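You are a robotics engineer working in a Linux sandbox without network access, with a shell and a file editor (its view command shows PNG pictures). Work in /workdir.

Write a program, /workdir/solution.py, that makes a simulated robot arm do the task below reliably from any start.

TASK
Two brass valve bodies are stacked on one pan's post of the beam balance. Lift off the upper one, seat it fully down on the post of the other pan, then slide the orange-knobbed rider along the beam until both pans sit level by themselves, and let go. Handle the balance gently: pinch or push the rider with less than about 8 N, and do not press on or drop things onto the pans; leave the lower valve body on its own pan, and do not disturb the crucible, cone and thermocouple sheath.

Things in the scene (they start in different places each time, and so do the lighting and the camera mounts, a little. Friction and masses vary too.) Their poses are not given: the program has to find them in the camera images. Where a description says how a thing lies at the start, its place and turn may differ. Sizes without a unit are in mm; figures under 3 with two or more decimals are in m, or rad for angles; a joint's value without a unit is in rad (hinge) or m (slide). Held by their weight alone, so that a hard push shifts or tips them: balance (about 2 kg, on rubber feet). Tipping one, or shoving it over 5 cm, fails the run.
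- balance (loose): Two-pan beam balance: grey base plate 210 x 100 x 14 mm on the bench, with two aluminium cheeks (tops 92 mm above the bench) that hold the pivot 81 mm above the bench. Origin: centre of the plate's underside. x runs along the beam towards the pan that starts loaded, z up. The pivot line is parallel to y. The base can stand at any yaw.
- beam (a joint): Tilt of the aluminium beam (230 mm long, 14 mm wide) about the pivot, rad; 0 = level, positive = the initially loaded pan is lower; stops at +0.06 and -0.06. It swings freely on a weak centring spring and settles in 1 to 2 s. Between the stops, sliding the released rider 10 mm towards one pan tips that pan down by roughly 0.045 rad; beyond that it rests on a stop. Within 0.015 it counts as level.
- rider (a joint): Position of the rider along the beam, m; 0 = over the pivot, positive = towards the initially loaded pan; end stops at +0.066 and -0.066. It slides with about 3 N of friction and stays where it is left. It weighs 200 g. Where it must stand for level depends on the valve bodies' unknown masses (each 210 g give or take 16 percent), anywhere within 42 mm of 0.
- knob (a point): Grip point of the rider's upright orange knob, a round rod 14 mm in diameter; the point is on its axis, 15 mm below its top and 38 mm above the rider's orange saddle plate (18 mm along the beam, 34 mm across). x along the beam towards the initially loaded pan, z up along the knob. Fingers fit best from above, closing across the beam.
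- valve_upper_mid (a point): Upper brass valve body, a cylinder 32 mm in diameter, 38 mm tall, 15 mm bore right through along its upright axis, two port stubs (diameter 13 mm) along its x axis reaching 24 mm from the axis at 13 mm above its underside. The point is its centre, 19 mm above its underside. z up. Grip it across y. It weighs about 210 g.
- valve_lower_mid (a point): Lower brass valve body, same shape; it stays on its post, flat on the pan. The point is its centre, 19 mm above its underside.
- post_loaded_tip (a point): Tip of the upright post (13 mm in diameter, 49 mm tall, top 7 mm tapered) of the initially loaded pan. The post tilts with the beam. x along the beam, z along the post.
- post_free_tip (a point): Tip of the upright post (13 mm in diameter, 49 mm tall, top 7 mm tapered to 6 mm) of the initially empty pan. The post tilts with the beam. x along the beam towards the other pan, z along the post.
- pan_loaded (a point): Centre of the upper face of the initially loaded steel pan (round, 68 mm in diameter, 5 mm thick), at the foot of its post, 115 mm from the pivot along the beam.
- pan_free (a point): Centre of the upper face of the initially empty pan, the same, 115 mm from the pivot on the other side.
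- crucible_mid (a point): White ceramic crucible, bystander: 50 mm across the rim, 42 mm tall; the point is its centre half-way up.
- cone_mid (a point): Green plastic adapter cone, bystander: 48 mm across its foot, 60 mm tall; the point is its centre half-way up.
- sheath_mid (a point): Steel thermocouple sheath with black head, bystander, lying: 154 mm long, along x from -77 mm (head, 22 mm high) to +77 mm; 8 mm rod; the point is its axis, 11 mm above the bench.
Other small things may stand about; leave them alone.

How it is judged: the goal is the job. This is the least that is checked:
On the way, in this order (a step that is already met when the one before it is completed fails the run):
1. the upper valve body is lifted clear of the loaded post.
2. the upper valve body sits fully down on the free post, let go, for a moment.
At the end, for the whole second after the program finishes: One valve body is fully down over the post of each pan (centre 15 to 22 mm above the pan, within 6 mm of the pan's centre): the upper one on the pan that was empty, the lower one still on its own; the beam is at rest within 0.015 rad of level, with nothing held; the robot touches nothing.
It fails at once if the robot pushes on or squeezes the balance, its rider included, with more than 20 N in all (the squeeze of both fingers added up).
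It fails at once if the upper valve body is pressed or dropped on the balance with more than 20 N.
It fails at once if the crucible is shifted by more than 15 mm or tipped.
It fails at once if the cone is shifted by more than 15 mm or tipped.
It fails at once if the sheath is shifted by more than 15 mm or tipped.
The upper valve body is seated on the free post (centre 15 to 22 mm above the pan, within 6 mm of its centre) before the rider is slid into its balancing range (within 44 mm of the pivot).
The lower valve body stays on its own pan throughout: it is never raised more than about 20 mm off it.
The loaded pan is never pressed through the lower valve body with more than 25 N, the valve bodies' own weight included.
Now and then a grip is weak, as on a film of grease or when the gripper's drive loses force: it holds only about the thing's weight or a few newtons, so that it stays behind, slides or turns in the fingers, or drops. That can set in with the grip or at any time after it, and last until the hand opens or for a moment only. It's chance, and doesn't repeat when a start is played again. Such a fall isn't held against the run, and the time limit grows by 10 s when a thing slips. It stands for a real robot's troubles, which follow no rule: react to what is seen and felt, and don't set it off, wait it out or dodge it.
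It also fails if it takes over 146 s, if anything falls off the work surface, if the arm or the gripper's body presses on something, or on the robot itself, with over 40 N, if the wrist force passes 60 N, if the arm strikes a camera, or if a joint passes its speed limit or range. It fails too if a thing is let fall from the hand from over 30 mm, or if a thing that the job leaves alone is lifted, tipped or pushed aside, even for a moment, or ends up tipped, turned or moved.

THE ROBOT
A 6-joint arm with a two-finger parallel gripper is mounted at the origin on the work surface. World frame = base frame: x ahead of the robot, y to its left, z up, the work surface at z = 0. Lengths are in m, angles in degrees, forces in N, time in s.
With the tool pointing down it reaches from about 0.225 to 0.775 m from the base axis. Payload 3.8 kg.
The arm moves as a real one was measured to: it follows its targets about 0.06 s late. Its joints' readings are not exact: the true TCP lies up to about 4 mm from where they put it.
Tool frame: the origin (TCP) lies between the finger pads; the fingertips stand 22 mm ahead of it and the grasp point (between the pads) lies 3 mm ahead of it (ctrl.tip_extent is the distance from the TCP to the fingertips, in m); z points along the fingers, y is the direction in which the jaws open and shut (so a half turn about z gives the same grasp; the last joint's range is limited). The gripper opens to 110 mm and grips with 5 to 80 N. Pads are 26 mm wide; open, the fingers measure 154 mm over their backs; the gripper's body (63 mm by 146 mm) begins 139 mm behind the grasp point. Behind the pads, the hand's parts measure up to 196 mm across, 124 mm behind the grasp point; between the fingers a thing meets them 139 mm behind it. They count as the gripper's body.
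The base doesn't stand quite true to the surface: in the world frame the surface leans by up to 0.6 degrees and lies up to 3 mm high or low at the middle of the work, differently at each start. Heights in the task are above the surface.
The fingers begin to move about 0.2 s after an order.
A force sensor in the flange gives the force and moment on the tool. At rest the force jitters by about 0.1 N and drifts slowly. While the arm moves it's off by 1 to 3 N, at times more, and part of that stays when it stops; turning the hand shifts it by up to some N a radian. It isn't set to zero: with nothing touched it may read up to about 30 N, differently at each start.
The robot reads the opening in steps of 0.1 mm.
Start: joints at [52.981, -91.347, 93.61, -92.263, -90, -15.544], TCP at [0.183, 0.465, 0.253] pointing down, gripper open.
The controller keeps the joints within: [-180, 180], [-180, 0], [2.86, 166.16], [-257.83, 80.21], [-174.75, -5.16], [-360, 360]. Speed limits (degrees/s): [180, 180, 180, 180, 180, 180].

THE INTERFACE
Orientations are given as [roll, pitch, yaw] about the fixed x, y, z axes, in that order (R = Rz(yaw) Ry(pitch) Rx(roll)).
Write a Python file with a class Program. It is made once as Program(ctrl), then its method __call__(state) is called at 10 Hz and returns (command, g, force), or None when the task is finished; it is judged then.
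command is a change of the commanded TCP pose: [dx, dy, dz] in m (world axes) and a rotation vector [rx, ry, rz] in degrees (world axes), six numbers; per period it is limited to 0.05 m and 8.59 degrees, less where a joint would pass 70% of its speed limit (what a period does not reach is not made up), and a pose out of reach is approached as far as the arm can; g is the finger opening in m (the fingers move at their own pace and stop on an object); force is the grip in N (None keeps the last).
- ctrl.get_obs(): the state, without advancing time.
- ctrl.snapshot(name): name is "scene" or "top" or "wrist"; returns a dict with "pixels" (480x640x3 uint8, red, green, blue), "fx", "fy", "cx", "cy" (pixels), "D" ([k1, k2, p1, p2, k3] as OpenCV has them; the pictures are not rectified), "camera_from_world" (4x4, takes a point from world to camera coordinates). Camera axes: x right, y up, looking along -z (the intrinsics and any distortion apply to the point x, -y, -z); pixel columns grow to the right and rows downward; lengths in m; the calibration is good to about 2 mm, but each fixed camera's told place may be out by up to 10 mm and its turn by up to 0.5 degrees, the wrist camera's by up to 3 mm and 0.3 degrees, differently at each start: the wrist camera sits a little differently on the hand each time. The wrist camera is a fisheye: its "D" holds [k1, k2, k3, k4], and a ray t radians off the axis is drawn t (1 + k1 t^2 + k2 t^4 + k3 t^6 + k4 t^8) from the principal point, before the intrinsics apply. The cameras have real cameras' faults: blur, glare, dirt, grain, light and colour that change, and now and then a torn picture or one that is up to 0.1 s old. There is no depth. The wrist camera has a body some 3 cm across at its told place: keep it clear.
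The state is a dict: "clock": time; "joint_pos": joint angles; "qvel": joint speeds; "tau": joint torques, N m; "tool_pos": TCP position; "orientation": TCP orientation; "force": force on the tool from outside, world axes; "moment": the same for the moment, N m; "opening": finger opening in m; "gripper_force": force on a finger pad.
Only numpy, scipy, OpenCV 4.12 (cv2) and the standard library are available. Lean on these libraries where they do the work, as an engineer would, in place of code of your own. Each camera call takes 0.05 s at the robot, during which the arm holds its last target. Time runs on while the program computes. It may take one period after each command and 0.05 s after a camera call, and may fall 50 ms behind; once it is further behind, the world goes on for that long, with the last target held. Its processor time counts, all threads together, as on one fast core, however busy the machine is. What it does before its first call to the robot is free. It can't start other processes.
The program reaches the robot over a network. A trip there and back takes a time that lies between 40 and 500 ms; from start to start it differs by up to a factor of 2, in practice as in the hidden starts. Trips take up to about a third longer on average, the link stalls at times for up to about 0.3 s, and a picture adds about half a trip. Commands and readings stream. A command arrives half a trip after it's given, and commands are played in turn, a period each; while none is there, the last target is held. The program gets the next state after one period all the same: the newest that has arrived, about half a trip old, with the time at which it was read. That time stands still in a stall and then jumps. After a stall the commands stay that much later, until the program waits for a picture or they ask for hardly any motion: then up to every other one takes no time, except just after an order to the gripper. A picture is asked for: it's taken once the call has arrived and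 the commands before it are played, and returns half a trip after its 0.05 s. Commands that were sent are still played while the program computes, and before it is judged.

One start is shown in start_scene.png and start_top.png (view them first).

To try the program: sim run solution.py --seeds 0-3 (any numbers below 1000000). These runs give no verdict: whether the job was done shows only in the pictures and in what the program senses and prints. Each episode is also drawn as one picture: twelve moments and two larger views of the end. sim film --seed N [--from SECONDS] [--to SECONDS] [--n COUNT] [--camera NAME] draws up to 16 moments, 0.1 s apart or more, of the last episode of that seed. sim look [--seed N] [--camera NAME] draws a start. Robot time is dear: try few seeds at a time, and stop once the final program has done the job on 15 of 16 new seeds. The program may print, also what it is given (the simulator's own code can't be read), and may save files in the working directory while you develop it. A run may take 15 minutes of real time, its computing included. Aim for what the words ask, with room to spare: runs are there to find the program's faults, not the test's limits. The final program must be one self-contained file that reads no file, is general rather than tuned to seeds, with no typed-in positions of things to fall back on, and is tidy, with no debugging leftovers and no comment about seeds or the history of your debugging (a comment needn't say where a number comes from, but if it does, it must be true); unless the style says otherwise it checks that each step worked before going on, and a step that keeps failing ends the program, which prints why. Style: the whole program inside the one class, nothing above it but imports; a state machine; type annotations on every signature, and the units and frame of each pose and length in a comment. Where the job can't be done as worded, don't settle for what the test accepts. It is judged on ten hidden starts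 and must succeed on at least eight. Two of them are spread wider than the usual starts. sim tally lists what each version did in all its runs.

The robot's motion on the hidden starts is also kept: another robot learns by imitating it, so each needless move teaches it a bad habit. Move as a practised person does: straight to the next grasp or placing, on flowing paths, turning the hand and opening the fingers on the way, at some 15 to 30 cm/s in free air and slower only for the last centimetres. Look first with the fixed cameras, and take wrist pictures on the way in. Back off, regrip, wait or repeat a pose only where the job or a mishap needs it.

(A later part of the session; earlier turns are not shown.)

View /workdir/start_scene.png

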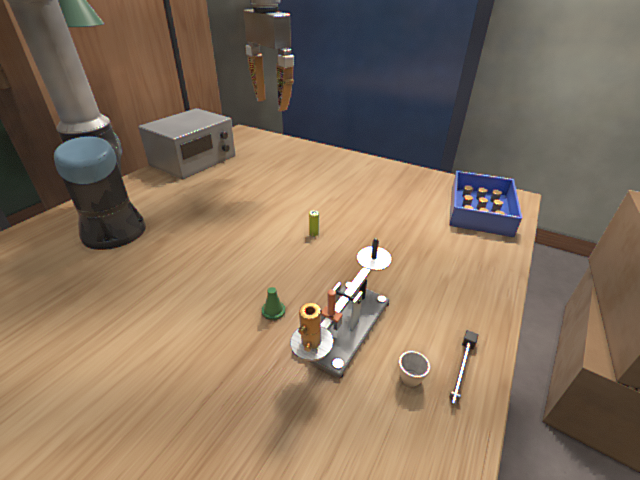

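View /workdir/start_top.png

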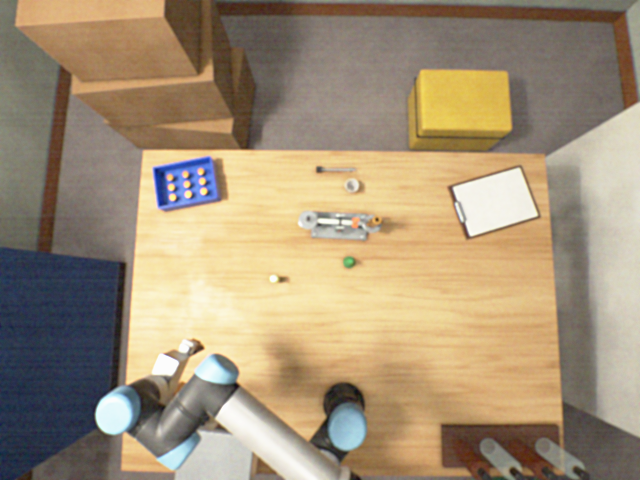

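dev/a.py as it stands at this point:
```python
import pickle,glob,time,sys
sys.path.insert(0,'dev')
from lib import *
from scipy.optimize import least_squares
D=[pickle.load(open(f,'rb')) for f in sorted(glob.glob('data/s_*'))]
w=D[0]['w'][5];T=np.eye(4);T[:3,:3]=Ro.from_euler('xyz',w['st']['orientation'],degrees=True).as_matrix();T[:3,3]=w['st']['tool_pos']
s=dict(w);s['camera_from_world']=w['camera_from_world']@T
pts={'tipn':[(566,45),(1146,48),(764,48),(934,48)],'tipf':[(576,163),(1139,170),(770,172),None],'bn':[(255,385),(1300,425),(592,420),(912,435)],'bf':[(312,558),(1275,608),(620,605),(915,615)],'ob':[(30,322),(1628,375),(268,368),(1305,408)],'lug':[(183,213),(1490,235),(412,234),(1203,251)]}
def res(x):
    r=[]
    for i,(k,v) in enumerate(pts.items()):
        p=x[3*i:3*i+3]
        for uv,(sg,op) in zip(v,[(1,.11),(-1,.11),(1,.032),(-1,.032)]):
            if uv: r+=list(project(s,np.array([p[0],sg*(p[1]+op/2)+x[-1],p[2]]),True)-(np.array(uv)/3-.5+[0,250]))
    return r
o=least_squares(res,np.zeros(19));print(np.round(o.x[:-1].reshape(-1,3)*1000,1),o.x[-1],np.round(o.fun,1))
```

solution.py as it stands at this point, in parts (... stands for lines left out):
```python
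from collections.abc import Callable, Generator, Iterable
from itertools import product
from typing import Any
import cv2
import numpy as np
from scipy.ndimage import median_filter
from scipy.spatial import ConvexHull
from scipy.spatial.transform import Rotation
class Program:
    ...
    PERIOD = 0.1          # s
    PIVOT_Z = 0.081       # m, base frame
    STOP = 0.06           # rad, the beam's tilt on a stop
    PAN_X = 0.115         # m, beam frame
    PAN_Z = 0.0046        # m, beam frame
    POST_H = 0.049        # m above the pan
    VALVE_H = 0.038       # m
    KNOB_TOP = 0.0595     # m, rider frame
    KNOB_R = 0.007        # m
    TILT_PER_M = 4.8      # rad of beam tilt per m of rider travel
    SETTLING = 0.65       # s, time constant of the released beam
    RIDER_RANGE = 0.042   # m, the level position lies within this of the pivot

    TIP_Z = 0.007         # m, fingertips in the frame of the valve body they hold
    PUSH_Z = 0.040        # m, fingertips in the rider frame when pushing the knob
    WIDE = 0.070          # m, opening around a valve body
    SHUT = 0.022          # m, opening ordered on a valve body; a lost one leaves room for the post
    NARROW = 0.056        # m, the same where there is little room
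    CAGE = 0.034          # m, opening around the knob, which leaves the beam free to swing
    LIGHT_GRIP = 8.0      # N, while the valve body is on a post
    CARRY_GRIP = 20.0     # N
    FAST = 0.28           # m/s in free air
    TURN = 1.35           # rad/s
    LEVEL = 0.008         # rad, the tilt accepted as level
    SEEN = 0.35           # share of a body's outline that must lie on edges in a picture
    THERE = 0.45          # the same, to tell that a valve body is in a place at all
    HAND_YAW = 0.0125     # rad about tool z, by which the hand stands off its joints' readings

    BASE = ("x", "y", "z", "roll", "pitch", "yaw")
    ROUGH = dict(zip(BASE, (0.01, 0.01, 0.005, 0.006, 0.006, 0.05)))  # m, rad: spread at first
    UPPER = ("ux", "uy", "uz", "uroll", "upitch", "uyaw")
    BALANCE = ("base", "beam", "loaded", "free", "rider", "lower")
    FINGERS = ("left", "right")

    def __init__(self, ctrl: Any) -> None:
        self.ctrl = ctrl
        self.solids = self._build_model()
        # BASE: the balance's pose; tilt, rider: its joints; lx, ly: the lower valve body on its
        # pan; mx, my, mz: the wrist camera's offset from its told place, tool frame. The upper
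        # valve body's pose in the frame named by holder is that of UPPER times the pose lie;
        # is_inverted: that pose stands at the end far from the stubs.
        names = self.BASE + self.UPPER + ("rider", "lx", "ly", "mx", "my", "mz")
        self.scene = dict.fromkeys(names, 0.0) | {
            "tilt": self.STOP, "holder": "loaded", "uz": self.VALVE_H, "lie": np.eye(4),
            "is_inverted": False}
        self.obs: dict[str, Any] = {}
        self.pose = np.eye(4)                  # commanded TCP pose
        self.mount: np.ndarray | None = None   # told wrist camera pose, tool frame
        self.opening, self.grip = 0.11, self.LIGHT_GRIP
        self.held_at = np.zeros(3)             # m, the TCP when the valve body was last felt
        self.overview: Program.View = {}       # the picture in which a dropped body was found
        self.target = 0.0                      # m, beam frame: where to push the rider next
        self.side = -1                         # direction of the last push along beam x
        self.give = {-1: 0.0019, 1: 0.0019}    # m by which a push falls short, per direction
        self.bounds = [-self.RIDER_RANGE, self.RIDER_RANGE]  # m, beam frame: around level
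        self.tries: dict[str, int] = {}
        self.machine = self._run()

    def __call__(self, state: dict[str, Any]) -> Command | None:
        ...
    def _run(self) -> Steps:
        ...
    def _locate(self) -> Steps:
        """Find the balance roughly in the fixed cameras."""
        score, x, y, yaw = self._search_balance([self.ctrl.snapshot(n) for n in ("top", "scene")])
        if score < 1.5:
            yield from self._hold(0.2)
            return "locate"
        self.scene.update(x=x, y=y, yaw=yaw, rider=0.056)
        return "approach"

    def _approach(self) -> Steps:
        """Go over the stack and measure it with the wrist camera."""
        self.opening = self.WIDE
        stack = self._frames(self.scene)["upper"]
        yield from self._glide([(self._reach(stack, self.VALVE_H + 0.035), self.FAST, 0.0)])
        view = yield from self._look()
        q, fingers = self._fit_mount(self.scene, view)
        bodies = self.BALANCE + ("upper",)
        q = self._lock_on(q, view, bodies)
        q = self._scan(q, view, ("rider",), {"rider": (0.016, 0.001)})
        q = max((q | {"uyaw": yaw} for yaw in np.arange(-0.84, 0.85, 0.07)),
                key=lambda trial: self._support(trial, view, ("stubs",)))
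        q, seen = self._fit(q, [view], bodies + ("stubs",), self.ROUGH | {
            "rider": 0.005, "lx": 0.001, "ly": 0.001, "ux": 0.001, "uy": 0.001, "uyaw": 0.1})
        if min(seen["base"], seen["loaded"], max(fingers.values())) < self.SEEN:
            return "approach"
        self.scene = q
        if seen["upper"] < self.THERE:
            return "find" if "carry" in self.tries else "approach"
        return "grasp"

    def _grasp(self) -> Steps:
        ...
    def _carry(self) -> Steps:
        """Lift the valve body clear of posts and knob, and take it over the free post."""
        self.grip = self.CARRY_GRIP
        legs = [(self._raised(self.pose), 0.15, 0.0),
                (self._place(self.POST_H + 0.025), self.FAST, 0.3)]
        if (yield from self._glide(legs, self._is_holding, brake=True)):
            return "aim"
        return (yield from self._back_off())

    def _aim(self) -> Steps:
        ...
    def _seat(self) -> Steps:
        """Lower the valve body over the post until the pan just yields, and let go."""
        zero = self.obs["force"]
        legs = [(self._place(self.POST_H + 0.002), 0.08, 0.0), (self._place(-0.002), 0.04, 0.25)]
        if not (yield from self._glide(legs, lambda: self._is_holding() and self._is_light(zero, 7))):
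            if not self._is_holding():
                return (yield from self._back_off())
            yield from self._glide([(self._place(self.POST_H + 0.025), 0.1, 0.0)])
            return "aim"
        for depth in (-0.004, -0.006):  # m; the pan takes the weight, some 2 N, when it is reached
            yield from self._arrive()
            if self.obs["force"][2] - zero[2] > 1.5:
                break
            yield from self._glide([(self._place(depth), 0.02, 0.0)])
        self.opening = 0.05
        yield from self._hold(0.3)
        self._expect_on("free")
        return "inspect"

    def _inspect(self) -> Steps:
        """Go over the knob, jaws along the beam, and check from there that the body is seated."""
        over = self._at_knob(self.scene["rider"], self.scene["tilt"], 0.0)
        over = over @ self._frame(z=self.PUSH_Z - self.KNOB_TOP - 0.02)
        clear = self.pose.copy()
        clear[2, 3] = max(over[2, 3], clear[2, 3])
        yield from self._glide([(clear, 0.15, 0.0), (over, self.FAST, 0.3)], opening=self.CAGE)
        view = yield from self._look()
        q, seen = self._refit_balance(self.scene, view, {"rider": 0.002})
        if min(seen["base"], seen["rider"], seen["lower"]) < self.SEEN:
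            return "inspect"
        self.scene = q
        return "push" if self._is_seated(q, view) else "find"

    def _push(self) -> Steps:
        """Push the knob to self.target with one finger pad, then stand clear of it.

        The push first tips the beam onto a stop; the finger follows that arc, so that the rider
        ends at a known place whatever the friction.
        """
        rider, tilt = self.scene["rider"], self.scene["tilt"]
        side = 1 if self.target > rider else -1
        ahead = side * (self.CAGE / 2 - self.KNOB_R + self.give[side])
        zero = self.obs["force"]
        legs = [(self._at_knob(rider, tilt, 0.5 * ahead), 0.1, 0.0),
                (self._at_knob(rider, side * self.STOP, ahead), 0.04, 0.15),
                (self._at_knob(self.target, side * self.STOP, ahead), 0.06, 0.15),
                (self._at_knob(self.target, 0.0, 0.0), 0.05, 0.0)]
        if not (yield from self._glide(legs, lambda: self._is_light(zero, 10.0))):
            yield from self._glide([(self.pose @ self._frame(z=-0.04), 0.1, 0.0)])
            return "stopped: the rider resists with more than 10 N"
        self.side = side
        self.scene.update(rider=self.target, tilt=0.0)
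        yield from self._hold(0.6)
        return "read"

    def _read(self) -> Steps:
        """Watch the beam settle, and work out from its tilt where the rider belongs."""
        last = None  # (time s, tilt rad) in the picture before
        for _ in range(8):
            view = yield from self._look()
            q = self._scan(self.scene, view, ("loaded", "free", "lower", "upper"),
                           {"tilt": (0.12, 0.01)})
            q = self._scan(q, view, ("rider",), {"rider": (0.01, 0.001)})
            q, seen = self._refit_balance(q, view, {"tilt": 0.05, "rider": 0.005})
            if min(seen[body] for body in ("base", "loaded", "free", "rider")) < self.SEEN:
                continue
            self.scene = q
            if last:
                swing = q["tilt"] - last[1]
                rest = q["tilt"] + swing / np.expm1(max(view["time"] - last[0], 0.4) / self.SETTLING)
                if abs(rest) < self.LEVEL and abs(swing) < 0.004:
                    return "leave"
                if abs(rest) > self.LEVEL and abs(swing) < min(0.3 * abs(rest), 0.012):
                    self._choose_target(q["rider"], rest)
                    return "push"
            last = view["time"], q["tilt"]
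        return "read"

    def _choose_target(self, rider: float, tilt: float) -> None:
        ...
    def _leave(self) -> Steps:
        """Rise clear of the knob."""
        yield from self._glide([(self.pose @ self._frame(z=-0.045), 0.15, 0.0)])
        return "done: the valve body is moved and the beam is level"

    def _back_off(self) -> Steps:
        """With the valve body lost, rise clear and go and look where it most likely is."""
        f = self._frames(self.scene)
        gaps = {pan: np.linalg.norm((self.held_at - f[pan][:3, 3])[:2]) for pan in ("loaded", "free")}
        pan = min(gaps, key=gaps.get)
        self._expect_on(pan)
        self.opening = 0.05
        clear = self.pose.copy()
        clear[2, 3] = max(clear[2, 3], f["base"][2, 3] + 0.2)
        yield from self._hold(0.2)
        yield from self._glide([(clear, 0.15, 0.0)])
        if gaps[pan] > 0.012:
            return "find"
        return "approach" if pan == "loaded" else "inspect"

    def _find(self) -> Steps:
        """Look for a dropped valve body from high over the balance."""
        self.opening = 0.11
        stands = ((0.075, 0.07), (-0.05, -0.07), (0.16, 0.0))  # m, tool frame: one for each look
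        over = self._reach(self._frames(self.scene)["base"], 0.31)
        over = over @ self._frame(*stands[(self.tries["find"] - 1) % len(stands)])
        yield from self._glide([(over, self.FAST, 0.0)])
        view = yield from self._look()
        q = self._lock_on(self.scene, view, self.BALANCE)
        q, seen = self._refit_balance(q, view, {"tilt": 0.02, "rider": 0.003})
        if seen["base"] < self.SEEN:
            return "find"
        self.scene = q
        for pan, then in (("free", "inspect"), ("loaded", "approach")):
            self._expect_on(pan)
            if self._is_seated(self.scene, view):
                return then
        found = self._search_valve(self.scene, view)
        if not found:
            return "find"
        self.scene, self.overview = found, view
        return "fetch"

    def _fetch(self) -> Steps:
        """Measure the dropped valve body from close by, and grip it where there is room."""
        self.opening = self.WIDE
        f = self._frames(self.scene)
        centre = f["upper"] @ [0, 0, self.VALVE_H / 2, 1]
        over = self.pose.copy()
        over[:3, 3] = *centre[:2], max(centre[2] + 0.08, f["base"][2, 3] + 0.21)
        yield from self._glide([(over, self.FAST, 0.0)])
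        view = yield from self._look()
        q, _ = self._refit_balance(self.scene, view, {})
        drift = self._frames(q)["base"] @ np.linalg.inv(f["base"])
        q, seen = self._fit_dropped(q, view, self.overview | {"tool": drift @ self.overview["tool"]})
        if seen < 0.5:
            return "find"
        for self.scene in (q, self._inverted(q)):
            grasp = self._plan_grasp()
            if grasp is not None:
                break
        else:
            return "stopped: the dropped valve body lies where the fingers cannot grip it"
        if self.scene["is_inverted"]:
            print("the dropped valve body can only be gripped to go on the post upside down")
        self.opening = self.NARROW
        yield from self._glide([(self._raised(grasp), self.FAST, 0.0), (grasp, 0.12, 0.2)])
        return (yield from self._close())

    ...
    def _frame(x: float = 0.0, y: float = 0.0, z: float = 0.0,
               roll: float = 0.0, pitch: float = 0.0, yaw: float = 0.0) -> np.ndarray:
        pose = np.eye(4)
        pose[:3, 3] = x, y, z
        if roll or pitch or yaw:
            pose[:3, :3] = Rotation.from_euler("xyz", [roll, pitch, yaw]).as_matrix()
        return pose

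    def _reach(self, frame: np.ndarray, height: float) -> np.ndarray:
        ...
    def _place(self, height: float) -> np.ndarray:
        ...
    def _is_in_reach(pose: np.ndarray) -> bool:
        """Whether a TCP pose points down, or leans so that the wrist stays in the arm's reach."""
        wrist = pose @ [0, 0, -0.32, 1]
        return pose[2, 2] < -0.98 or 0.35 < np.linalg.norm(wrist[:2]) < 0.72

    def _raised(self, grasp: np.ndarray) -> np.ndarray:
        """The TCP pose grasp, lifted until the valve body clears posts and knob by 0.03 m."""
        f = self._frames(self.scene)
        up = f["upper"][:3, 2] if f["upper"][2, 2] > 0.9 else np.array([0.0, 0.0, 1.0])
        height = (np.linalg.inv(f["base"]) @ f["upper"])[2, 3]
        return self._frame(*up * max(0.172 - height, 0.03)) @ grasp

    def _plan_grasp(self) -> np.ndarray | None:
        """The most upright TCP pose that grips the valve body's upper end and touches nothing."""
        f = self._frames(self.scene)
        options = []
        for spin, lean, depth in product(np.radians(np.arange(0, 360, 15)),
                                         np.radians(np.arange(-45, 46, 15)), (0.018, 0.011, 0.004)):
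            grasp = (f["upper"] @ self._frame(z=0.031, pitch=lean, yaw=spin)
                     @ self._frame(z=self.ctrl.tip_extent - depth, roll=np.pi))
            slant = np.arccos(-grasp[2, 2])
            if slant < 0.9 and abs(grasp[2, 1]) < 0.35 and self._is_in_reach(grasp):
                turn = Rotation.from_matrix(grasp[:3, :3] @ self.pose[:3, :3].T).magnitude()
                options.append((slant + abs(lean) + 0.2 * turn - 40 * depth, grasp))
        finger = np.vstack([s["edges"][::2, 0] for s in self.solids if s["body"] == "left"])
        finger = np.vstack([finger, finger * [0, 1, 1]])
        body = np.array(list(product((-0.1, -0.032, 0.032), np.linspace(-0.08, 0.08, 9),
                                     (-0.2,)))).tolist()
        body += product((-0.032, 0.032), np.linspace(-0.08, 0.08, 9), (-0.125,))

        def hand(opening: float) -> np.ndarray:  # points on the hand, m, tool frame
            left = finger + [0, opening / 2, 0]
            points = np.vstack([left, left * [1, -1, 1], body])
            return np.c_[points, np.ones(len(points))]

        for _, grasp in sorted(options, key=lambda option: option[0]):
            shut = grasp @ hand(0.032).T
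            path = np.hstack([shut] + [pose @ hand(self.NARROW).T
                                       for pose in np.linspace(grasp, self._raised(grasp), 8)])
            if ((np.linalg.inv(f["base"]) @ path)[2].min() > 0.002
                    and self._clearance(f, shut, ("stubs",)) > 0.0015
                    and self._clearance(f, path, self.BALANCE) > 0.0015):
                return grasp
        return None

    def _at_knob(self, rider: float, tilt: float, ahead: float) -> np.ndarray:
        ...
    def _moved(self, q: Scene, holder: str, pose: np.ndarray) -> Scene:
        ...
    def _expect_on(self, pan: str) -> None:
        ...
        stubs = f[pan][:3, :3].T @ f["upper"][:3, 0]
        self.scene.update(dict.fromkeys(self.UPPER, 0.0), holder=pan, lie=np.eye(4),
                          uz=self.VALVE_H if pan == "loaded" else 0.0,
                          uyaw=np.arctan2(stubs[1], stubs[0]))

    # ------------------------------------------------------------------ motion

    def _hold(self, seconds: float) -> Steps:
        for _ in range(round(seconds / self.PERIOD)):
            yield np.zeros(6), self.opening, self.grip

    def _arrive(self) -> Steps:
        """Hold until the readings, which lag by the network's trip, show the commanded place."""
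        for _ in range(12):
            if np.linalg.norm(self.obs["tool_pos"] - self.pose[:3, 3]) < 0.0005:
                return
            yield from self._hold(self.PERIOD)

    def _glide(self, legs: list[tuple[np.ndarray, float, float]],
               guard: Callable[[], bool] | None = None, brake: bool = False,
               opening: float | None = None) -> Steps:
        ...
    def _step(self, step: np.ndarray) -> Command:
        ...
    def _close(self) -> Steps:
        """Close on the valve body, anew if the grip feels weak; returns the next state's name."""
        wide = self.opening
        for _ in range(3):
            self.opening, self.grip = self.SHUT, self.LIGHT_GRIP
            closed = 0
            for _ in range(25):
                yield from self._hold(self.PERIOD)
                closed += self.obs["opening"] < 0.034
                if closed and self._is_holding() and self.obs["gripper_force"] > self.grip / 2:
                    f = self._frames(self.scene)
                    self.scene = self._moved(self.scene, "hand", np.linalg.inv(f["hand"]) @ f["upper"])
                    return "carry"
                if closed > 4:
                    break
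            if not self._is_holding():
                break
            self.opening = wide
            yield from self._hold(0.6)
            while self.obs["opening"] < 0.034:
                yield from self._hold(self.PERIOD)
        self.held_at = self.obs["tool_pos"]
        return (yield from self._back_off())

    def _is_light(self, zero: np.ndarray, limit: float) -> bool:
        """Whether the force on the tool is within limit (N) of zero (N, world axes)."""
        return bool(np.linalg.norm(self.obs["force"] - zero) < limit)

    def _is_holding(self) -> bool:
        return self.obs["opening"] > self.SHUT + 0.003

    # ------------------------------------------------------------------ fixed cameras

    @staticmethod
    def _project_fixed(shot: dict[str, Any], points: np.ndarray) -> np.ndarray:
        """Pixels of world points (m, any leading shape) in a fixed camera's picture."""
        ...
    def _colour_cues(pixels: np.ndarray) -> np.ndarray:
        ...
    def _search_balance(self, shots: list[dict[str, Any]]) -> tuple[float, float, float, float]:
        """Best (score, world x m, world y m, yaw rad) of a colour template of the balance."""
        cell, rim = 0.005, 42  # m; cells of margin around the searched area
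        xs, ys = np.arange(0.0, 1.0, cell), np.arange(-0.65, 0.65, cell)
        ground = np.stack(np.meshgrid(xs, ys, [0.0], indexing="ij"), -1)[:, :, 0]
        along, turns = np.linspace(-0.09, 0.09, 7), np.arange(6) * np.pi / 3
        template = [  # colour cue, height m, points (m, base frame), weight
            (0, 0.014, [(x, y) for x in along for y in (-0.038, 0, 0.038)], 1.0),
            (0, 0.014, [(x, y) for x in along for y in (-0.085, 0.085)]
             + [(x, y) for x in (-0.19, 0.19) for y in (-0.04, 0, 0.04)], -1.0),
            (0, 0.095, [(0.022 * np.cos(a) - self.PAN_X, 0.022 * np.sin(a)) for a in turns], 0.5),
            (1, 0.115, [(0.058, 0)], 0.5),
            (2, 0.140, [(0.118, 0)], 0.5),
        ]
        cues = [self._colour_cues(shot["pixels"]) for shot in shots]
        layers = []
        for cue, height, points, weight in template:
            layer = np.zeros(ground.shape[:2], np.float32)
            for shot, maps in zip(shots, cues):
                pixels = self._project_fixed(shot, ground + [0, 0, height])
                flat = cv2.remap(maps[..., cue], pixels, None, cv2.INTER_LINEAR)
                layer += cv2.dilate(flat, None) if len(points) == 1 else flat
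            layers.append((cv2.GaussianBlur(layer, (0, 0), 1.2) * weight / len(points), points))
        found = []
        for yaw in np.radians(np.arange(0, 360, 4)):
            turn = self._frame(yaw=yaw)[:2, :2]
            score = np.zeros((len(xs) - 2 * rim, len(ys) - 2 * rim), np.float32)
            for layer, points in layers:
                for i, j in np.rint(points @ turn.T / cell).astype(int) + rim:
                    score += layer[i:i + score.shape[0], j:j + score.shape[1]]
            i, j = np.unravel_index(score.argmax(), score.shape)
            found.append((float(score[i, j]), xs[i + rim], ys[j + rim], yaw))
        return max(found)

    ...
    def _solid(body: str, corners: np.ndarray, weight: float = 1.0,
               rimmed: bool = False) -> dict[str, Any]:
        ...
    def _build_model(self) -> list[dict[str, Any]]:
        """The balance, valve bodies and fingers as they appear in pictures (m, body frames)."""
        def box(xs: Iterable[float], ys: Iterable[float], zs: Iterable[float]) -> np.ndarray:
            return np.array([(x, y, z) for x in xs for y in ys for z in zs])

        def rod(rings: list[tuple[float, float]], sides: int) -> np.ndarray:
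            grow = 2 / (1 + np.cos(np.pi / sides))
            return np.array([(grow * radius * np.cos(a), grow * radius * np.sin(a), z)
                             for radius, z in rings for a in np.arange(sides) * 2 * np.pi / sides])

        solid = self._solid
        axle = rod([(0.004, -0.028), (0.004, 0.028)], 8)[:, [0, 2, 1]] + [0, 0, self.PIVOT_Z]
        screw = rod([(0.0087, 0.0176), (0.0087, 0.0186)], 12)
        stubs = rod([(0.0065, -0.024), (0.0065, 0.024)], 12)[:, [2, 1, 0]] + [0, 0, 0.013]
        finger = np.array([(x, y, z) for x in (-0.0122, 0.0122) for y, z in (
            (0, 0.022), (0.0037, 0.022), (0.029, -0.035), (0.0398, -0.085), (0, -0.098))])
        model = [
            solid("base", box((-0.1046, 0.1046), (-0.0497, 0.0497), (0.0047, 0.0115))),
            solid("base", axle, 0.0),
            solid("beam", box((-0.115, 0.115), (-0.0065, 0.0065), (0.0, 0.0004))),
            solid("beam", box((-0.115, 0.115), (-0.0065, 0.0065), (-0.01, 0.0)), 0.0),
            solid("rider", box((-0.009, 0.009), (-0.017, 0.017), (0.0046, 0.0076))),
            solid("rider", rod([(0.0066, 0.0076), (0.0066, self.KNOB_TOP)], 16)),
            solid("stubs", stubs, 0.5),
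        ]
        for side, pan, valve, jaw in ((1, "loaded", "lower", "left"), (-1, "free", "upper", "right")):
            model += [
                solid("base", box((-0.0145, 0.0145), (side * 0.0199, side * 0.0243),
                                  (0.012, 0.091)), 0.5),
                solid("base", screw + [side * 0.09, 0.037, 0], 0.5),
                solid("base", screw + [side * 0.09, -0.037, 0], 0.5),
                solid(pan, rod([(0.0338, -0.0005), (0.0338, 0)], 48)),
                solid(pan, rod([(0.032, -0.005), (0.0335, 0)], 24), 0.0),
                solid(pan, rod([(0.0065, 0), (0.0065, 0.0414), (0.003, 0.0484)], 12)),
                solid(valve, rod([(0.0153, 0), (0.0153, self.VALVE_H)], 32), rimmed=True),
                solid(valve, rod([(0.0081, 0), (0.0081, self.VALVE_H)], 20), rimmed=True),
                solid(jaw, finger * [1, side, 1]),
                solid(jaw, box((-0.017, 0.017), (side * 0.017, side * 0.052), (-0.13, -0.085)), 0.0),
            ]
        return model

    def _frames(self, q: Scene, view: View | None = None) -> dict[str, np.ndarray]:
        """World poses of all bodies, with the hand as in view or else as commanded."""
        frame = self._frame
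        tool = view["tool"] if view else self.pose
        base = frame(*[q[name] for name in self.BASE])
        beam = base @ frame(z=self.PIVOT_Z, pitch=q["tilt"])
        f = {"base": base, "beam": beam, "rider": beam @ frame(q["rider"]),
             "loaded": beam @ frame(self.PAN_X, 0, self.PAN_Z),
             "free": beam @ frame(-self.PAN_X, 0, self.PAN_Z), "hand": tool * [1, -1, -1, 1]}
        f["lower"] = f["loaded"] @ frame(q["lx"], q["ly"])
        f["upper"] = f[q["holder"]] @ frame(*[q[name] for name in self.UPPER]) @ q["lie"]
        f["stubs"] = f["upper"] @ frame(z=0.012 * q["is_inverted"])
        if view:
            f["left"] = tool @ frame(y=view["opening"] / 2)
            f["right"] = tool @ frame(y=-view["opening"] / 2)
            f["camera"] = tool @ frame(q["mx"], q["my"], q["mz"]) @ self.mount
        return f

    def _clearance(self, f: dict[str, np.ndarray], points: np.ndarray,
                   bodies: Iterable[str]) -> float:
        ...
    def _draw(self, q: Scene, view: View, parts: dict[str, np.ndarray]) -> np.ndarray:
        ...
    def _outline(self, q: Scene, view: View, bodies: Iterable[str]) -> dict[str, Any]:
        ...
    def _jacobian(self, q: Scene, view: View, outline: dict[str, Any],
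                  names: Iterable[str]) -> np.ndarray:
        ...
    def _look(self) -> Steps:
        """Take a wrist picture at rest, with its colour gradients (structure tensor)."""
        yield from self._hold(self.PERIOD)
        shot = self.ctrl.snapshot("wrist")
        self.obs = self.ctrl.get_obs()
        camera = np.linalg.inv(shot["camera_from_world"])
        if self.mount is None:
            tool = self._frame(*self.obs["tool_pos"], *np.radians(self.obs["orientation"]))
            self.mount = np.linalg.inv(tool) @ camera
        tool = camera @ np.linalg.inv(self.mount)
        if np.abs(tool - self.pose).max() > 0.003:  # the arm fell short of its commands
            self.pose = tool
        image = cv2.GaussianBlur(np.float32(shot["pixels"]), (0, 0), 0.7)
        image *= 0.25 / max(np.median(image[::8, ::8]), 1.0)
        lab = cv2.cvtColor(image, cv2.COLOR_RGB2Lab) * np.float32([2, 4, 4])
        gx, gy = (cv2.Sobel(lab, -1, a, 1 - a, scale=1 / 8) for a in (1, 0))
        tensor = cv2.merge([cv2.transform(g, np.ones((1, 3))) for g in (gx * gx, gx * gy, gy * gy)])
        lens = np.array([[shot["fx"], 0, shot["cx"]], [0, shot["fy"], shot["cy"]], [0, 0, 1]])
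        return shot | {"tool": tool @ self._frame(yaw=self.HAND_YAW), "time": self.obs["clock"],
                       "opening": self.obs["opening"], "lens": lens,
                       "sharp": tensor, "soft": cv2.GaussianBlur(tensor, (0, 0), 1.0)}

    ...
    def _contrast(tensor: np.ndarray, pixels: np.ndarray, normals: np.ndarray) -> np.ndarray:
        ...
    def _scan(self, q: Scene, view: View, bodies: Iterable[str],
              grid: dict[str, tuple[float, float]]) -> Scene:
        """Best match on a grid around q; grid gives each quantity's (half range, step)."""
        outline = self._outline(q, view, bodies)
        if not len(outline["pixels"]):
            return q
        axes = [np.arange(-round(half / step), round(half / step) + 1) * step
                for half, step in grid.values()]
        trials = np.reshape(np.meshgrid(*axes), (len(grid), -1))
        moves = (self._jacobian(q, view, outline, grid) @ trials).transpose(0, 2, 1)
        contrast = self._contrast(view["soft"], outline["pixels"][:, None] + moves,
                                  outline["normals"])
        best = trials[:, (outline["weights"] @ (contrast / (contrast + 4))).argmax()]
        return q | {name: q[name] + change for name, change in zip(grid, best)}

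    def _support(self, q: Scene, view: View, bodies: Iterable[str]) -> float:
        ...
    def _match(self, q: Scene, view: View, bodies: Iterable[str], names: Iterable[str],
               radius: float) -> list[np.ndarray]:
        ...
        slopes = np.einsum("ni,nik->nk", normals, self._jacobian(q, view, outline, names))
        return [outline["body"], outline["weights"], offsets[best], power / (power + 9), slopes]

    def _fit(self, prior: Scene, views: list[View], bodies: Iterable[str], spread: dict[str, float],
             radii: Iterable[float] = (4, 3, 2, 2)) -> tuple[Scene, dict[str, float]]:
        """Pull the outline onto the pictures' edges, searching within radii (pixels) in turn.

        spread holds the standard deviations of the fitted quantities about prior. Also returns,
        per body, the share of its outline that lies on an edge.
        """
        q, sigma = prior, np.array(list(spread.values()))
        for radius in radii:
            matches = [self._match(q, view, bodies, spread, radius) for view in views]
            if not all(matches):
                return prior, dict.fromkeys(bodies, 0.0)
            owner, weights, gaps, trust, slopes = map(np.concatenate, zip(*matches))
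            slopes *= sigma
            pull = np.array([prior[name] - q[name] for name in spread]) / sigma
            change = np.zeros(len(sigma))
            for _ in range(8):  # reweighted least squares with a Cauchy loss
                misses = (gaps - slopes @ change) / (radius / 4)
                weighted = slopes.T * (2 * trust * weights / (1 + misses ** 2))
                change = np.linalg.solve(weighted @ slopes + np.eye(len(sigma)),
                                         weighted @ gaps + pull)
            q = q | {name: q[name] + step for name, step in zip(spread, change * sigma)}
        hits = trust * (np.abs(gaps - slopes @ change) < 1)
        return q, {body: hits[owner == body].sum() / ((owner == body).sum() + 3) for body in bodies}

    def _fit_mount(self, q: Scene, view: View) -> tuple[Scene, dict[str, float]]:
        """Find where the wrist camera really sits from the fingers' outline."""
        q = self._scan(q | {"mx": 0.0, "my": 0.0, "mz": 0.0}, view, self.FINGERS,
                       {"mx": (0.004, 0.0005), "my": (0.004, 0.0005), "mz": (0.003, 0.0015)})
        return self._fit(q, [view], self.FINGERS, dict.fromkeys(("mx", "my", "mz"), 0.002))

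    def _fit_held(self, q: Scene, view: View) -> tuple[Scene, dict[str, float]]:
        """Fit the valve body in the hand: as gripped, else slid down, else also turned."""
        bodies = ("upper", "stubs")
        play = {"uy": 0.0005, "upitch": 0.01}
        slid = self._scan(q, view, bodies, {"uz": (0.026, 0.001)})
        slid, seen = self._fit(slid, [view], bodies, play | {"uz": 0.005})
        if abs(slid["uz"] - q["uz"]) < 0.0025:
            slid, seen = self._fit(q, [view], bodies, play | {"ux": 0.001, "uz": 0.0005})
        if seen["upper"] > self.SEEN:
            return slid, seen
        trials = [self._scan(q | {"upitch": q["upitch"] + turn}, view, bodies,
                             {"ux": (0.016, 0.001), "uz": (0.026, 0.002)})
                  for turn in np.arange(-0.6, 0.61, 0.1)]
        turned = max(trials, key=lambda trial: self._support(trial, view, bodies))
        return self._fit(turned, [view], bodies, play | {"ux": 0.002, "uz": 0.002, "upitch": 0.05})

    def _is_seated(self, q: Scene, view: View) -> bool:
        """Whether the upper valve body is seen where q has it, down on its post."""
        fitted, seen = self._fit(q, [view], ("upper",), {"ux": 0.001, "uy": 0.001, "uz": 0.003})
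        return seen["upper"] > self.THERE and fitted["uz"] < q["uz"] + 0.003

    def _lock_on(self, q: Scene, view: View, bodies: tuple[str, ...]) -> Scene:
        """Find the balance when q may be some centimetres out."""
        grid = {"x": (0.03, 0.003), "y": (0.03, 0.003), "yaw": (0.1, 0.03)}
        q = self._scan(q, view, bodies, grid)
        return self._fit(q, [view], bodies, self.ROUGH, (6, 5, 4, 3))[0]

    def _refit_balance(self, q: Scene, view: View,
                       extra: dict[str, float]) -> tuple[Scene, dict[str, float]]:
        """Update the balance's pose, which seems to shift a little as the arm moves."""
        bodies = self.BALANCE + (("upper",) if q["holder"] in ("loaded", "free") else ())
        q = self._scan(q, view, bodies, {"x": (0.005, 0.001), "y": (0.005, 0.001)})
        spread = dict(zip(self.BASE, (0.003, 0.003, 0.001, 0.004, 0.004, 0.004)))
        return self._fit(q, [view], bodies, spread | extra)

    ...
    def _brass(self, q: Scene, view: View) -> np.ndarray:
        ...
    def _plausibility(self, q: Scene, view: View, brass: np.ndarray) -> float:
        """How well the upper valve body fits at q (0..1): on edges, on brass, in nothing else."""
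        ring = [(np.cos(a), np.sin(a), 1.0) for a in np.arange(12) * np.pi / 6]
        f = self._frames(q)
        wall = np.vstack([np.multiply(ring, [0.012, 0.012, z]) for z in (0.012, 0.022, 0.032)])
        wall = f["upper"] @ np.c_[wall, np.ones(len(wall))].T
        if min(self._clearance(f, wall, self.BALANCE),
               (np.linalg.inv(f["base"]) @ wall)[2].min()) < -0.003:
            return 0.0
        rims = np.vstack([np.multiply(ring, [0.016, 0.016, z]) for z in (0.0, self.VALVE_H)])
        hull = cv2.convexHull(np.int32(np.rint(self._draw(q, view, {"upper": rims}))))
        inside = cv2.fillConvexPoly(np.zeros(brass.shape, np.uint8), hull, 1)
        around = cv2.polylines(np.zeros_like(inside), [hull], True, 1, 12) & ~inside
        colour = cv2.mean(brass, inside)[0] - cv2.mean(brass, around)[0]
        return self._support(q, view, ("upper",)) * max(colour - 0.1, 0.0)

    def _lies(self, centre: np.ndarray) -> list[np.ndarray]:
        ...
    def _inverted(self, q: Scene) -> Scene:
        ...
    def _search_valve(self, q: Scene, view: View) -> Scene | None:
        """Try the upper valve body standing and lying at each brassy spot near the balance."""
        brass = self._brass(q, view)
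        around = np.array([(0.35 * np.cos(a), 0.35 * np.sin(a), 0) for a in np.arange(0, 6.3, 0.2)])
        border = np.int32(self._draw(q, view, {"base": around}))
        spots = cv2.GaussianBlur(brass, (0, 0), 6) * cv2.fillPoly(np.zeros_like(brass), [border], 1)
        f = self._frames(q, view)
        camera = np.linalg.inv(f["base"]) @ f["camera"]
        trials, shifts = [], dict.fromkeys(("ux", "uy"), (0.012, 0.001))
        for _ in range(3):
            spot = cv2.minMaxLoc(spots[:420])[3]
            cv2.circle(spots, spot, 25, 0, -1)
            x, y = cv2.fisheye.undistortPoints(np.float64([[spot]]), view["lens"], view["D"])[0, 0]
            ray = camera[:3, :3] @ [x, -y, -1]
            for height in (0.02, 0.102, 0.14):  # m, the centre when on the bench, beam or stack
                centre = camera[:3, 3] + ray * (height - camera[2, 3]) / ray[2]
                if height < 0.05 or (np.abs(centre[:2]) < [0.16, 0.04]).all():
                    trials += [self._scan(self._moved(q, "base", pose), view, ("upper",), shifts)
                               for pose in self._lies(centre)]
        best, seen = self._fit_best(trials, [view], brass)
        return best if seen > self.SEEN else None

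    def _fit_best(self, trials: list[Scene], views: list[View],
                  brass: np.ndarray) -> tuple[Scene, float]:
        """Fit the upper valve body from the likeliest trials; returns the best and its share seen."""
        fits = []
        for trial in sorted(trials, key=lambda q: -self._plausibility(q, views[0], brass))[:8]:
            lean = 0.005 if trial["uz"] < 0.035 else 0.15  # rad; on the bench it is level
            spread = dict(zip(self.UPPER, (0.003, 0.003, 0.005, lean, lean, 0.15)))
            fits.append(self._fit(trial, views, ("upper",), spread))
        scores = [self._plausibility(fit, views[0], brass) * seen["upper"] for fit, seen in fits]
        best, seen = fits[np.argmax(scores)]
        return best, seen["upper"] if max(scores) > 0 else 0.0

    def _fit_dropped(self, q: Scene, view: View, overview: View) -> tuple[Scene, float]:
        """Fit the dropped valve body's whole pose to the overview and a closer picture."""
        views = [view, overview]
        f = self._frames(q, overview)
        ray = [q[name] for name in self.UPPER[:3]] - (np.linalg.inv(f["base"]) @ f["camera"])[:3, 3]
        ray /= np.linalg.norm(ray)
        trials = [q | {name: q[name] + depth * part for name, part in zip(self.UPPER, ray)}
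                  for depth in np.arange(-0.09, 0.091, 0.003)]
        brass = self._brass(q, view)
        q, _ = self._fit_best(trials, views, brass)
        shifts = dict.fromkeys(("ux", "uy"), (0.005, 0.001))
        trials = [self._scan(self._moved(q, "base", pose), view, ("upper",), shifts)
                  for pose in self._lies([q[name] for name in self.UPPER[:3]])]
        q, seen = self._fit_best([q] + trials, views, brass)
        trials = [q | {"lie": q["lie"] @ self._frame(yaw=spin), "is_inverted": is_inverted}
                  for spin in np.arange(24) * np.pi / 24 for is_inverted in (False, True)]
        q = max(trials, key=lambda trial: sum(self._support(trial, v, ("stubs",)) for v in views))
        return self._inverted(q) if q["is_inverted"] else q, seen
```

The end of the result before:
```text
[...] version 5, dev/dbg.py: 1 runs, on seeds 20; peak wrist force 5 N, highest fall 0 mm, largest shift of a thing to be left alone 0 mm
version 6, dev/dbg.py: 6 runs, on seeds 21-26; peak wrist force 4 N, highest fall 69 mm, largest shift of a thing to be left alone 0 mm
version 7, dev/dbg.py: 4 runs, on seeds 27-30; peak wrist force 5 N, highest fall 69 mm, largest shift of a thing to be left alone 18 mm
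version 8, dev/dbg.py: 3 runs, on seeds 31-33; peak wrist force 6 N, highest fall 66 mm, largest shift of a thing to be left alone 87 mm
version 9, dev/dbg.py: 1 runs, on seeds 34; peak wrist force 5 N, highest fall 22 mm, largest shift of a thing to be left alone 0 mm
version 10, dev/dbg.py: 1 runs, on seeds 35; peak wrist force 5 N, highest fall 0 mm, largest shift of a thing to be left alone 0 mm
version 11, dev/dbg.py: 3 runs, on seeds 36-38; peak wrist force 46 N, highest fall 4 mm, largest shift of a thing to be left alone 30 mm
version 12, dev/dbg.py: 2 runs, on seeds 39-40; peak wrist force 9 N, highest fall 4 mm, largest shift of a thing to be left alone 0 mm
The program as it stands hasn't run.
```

```bash
cd /workdir && cp solution.py dev/sol_before_tidy.py && cat > dev/tidy.py <<'EOF'
s=open('/workdir/solution.py').read()
def r(a,b):
    global s
    assert s.count(a)==1,(s.count(a),a)
    s=s.replace(a,b)
r('''    SHUT = 0.022          # m, opening ordered on a valve body; a lost one leaves room for the post
    NARROW = 0.056        # m, the same where there is little room
''','''    NARROW = 0.056        # m, the same where there is little room
    LOOSE = 0.050         # m, opening when letting go of a valve body
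    GRIPPED = 0.034       # m, below this opening the pads are on a valve body
    SHUT = 0.022          # m, opening ordered on a valve body; a lost one leaves room for the post
    FULL = 0.110          # m, the widest opening
''')
r('''    HAND_YAW = 0.0125 ''','''    SURE = 0.5            # the same, to grip a dropped valve body
    HAND_YAW = 0.0125 ''')
r('''    ROUGH = dict(zip(BASE, (0.01, 0.01, 0.005, 0.006, 0.006, 0.05)))  # m, rad: spread at first
    UPPER = ("ux", "uy", "uz", "uroll", "upitch", "uyaw")
''','''    ROUGH = dict(zip(BASE, (0.01, 0.01, 0.005, 0.006, 0.006, 0.05)))  # m, rad: spread at first
    UPPER = ("ux", "uy", "uz", "uroll", "upitch", "uyaw")  # m, rad: in its holder's frame
''')
r('''    BASE = ("x", "y", "z", "roll", "pitch", "yaw")
''','''    BASE = ("x", "y", "z", "roll", "pitch", "yaw")  # m, rad: world frame
''')
r('''        self.pose = np.eye(4)                  # commanded TCP pose
''','''        self.pose = np.eye(4)                  # commanded TCP pose, world frame
''')
r('''self.opening, self.grip = 0.11, self.LIGHT_GRIP
        self.held_at = np.zeros(3)             # m, the TCP when the valve body was last felt''',
'''self.opening, self.grip = self.FULL, self.LIGHT_GRIP
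        self.held_at = np.zeros(3)             # m, world frame: the TCP when last gripping''')
r('''        if score < 1.5:
            yield from self._hold(0.2)
            return "locate"
        self.scene.update(x=x, y=y, yaw=yaw, rider=0.056)
''','''        if score < 1.5:
            yield from self._hold(0.2)
            return "locate"
        self.scene.update(x=x, y=y, yaw=yaw, rider=self.RIDER_OUT)
''')
r('''    RIDER_RANGE = 0.042   # m, the level position lies within this of the pivot
''','''    RIDER_RANGE = 0.042   # m, the level position lies within this of the pivot
    RIDER_OUT = 0.056     # m, beam frame: the middle of the stretch searched for the rider at first
''')
r('''        yield from self._glide([(self._reach(stack, self.VALVE_H + 0.035), self.FAST, 0.0)])
''','''        over = self._reach(stack, self.VALVE_H + 0.035)  # fingertips 0.035 m above the stack
        yield from self._glide([(over, self.FAST, 0.0)])
''')
r('''                (self._place(self.POST_H + 0.025), self.FAST, 0.3)]''','''                (self._place(self.HOVER_Z), self.FAST, 0.3)]''')
r('''self._glide([(self._place(self.POST_H + 0.025), 0.1, 0.0)])''','''self._glide([(self._place(self.HOVER_Z), 0.1, 0.0)])''')
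r('''    PUSH_Z = 0.040 ''','''    CLEAR_Z = 0.172       # m, base frame: a carried body's underside, well above posts and knob
    HOVER_Z = 0.074       # m, free frame: its underside when it is aimed at the post
    PUSH_Z = 0.040 ''')
r('''        legs = [(self._place(self.POST_H + 0.002), 0.08, 0.0), (self._place(-0.002), 0.04, 0.25)]
        if not (yield from self._glide(legs, lambda: self._is_holding() and self._is_light(zero, 7))):
''','''        legs = [(self._place(self.POST_H + 0.002), 0.08, 0.0),  # m, free frame: just over the tip
                (self._place(-0.002), 0.04, 0.25)]              # m, free frame: just into the pan
        is_down = yield from self._glide(
            legs, lambda: self._is_holding() and self._is_light(zero, 7.0))
        if not is_down:
''')
r('''# m; the pan takes the weight, some 2 N, when it is reached''','''# m, free frame; once reached, the pan takes some 2 N''')
r('''        self.opening = 0.05
        yield from self._hold(0.3)''','''        self.opening = self.LOOSE
        yield from self._hold(0.3)''')
r('''        over = over @ self._frame(z=self.PUSH_Z - self.KNOB_TOP - 0.02)
''','''        over = over @ self._frame(z=self.PUSH_Z - self.KNOB_TOP - 0.02)  # tips 0.02 m above it
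''')
r('''            yield from self._glide([(self.pose @ self._frame(z=-0.04), 0.1, 0.0)])
            return "stopped: the rider resists with more than 10 N"
''','''            x = (np.linalg.inv(self._frames(self.scene)["base"]) @ self.pose)[0, 3]  # m, base frame
            self.target = np.clip(x - ahead, *sorted((rider, self.target)))
            back = self.pose @ self._frame(z=-0.04)  # m, tool frame: out over the knob's top
            back[:2, 3] = self._at_knob(self.target, 0.0, 0.0)[:2, 3]
            yield from self._glide([(back, 0.1, 0.0)])
''')
r('''                rest = q["tilt"] + swing / np.expm1(max(view["time"] - last[0], 0.4) / self.SETTLING)
''','''                decay = np.expm1(max(view["time"] - last[0], 0.4) / self.SETTLING)
                rest = q["tilt"] + swing / decay  # rad
''')
r('''        yield from self._glide([(self.pose @ self._frame(z=-0.045), 0.15, 0.0)])
''','''        clear = self.pose @ self._frame(z=-0.045)  # m, tool frame
        yield from self._glide([(clear, 0.15, 0.0)])
''')
r('''        gaps = {pan: np.linalg.norm((self.held_at - f[pan][:3, 3])[:2]) for pan in ("loaded", "free")}
''','''        gaps = {pan: np.linalg.norm((self.held_at - f[pan][:3, 3])[:2])  # m, horizontal
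                for pan in ("loaded", "free")}
''')
r('''        self.opening = 0.05
        clear = self.pose.copy()
        clear[2, 3] = max(clear[2, 3], f["base"][2, 3] + 0.2)
''','''        self.opening = self.LOOSE
        clear = self.pose.copy()
        clear[2, 3] = max(clear[2, 3], f["base"][2, 3] + 0.2)  # m above the bench
''')
r('''        self.opening = 0.11
''','''        self.opening = self.FULL
''')
r('''["base"], 0.31)
''','''["base"], 0.31)  # m above the bench
''')
r('''        over[:3, 3] = *centre[:2], max(centre[2] + 0.08, f["base"][2, 3] + 0.21)
''','''        # m, world frame: straight over the body, and above everything on the balance
        over[:3, 3] = *centre[:2], max(centre[2] + 0.08, f["base"][2, 3] + 0.21)
''')
r('''        q, seen = self._fit_dropped(q, view, self.overview | {"tool": drift @ self.overview["tool"]})
        if seen < 0.5:
            return "find"
        for self.scene in (q, self._inverted(q)):
            grasp = self._plan_grasp()
            if grasp is not None:
                break
        else:
            return "stopped''','''        overview = self.overview | {"tool": drift @ self.overview["tool"]}
        q, seen = self._fit_dropped(q, view, overview)
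        if seen < self.SURE:
            return "find"
        self.scene = q
        grasp = self._plan_grasp()
        if grasp is None:
            self.scene = self._inverted(q)
            grasp = self._plan_grasp()
        if grasp is None:
            return "stopped''')
r('''        pose = np.eye(4)
        pose[:3, 3] = x, y, z
''','''        """Pose from a position (m) and angles about the fixed axes (rad), in the parent frame."""
        pose = np.eye(4)
        pose[:3, 3] = x, y, z
''')
r('''        wrist = pose @ [0, 0, -0.32, 1]
        return pose[2, 2] < -0.98 or 0.35 < np.linalg.norm(wrist[:2]) < 0.72
''','''        wrist = pose @ [0, 0, -0.32, 1]  # m, tool frame to world frame
        return pose[2, 2] < -0.98 or 0.35 < np.linalg.norm(wrist[:2]) < 0.72  # m from the base axis
''')
r('''lifted until the valve body clears posts and knob by 0.03 m."""''','''lifted by 0.03 m or more, until the valve body is at CLEAR_Z."""''')
r('max(0.172 - height, 0.03)','max(self.CLEAR_Z - height, 0.03)')
r('''        for spin, lean, depth in product(np.radians(np.arange(0, 360, 15)),
                                         np.radians(np.arange(-45, 46, 15)), (0.018, 0.011, 0.004)):
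            grasp = (f["upper"] @ self._frame(z=0.031, pitch=lean, yaw=spin)
                     @ self._frame(z=self.ctrl.tip_extent - depth, roll=np.pi))
            slant = np.arccos(-grasp[2, 2])
''','''        depths = (0.018, 0.011, 0.004)  # m by which the fingertips pass the gripped spot
        for spin, lean, depth in product(np.radians(np.arange(0, 360, 15)),
                                         np.radians(np.arange(-45, 46, 15)), depths):
            spot = f["upper"] @ self._frame(z=0.031, pitch=lean, yaw=spin)  # m, upper frame
            grasp = spot @ self._frame(z=self.ctrl.tip_extent - depth, roll=np.pi)
            slant = np.arccos(np.clip(-grasp[2, 2], -1, 1))  # rad from straight down
''')
r('''        body = np.array(list(product((-0.1, -0.032, 0.032), np.linspace(-0.08, 0.08, 9),
                                     (-0.2,)))).tolist()
        body += product((-0.032, 0.032), np.linspace(-0.08, 0.08, 9), (-0.125,))
''','''        body = [(x, y, z) for y in np.linspace(-0.08, 0.08, 9)  # m, tool frame: camera and housing
                for x, z in ((-0.1, -0.2), *product((-0.032, 0.032), (-0.2, -0.125)))]
''')
r('''            if ((np.linalg.inv(f["base"]) @ path)[2].min() > 0.002
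''','''            if ((np.linalg.inv(f["base"]) @ path)[2].min() > 0.002  # m above the bench
''')
r('''    def _hold(self, seconds: float) -> Steps:
''','''    def _hold(self, seconds: float) -> Steps:
        """Keep the arm where it is, passing on the orders to the gripper."""
''')
r('''        """Hold until the readings, which lag by the network's trip, show the commanded place."""
''','''        """Hold until the readings, which lag by the network's trip, are within 0.0005 m."""
''')
r('''                closed += self.obs["opening"] < 0.034
''','''                closed += self.obs["opening"] < self.GRIPPED
''')
r('''                    self.scene = self._moved(self.scene, "hand", np.linalg.inv(f["hand"]) @ f["upper"])
''','''                    in_hand = np.linalg.inv(f["hand"]) @ f["upper"]
                    self.scene = self._moved(self.scene, "hand", in_hand)
''')
r('''            yield from self._hold(0.6)
            while self.obs["opening"] < 0.034:
                yield from self._hold(self.PERIOD)
''','''            for _ in range(20):
                yield from self._hold(self.PERIOD)
                if self.obs["opening"] > self.GRIPPED:
                    break
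''')
r('''    def _is_holding(self) -> bool:
''','''    def _is_holding(self) -> bool:
        """Whether something keeps the shut fingers more than 0.003 m short of their order."""
''')
r('''        xs, ys = np.arange(0.0, 1.0, cell), np.arange(-0.65, 0.65, cell)
''','''        xs, ys = np.arange(0.0, 1.0, cell), np.arange(-0.65, 0.65, cell)  # m, world frame
''')
r('''        for side, pan, valve, jaw in ((1, "loaded", "lower", "left"), (-1, "free", "upper", "right")):
''','''        twins = (1, "loaded", "lower", "left"), (-1, "free", "upper", "right")
        for side, pan, valve, jaw in twins:
''')
r('''                solid(jaw, box((-0.017, 0.017), (side * 0.017, side * 0.052), (-0.13, -0.085)), 0.0),
''','''                solid(jaw, box((-0.017, 0.017), (0.017, 0.052), (-0.13, -0.085)) * [1, side, 1], 0),
''')
r('''        f["stubs"] = f["upper"] @ frame(z=0.012 * q["is_inverted"])
''','''        f["stubs"] = f["upper"] @ frame(z=0.012 * q["is_inverted"])  # m, upper frame
''')
r('''> 0.003:  # the arm fell short of its commands''','''> 0.003:  # m or rad: the arm fell short of its commands''')
r('''        """Best match on a grid around q; grid gives each quantity's (half range, step)."""
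''','''        """Best match on a grid around q; grid has each quantity's (half range, step), m or rad."""
''')
r('''        spread holds the standard deviations of the fitted quantities about prior. Also returns,
        per body, the share of its outline that lies on an edge.
''','''        spread holds the standard deviations (m or rad) of the fitted quantities about prior. Also
        returns, per body, the share of its outline that lies on an edge.
''')
r('''from the fingers' outline."""''','''(m, tool frame) from the fingers' outline."""''')
r('''        """Fit the valve body in the hand: as gripped, else slid down, else also turned."""''',
  '''        """Fit the valve body (m, hand frame): as gripped, else slid down, else also turned."""''')
r('''is seen where q has it, down on its post."""''','''is seen where q has it, down on its post to 0.003 m."""''')
r('''Find the balance when q may be some centimetres out.''','''Find the balance (m, world frame) when q may be some centimetres out.''')
r('''Update the balance's pose, which seems to shift a little as the arm moves.''','''Update the balance's pose (m, world frame), which seems to shift as the arm moves.''')
r('''        wall = f["upper"] @ np.c_[wall, np.ones(len(wall))].T
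''','''        wall = f["upper"] @ np.c_[wall, np.ones(len(wall))].T  # m, upper frame to world frame
''')
r('''        border = np.int32(self._draw(q, view, {"base": around}))
''','''        border = np.int32(self._draw(q, view, {"base": around}))  # of 0.35 m around the balance
''')
r('''# m, the centre when on the bench, beam or stack''','''# m, base frame: its centre on bench, beam or stack''')
r('''        """Fit the upper valve body from the likeliest trials; returns the best and its share seen."""''',
  '''        """Fit the upper valve body from the likeliest trials: the best fit and its share seen."""''')
r('''        """Fit the dropped valve body's whole pose to the overview and a closer picture."""''',
  '''        """Fit the dropped valve body's pose (m, base frame) to overview and a closer picture."""''')
r('''        ray = [q[name] for name in self.UPPER[:3]] - (np.linalg.inv(f["base"]) @ f["camera"])[:3, 3]
''','''        eye = (np.linalg.inv(f["base"]) @ f["camera"])[:3, 3]
        ray = [q[name] for name in self.UPPER[:3]] - eye
''')
open('/workdir/solution.py','w').write(s)
EOF
python3 dev/tidy.py && awk 'length>100{print FILENAME": "FNR": "length}' solution.py; python3 -m pyflakes solution.py 2>&1 | head; python3 -c "import ast;ast.parse(open('solution.py').read())"; sed -n '/def _push/,/def _read/p' solution.py
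```

```text
solution.py: 438: 101
solution.py: 878: 101
    def _push(self) -> Steps:
        """Push the knob to self.target with one finger pad, then stand clear of it.

        The push first tips the beam onto a stop; the finger follows that arc, so that the rider
        ends at a known place whatever the friction.
        """
        rider, tilt = self.scene["rider"], self.scene["tilt"]
        side = 1 if self.target > rider else -1
        ahead = side * (self.CAGE / 2 - self.KNOB_R + self.give[side])
        zero = self.obs["force"]
        legs = [(self._at_knob(rider, tilt, 0.5 * ahead), 0.1, 0.0),
                (self._at_knob(rider, side * self.STOP, ahead), 0.04, 0.15),
                (self._at_knob(self.target, side * self.STOP, ahead), 0.06, 0.15),
                (self._at_knob(self.target, 0.0, 0.0), 0.05, 0.0)]
        if not (yield from self._glide(legs, lambda: self._is_light(zero, 10.0))):
            x = (np.linalg.inv(self._frames(self.scene)["base"]) @ self.pose)[0, 3]  # m, base frame
            self.target = np.clip(x - ahead, *sorted((rider, self.target)))
            back = self.pose @ self._frame(z=-0.04)  # m, tool frame: out over the knob's top
            back[:2, 3] = self._at_knob(self.target, 0.0, 0.0)[:2, 3]
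            yield from self._glide([(back, 0.1, 0.0)])
        self.side = side
        self.scene.update(rider=self.target, tilt=0.0)
        yield from self._hold(0.6)
        return "read"

    def _read(self) -> Steps:
```

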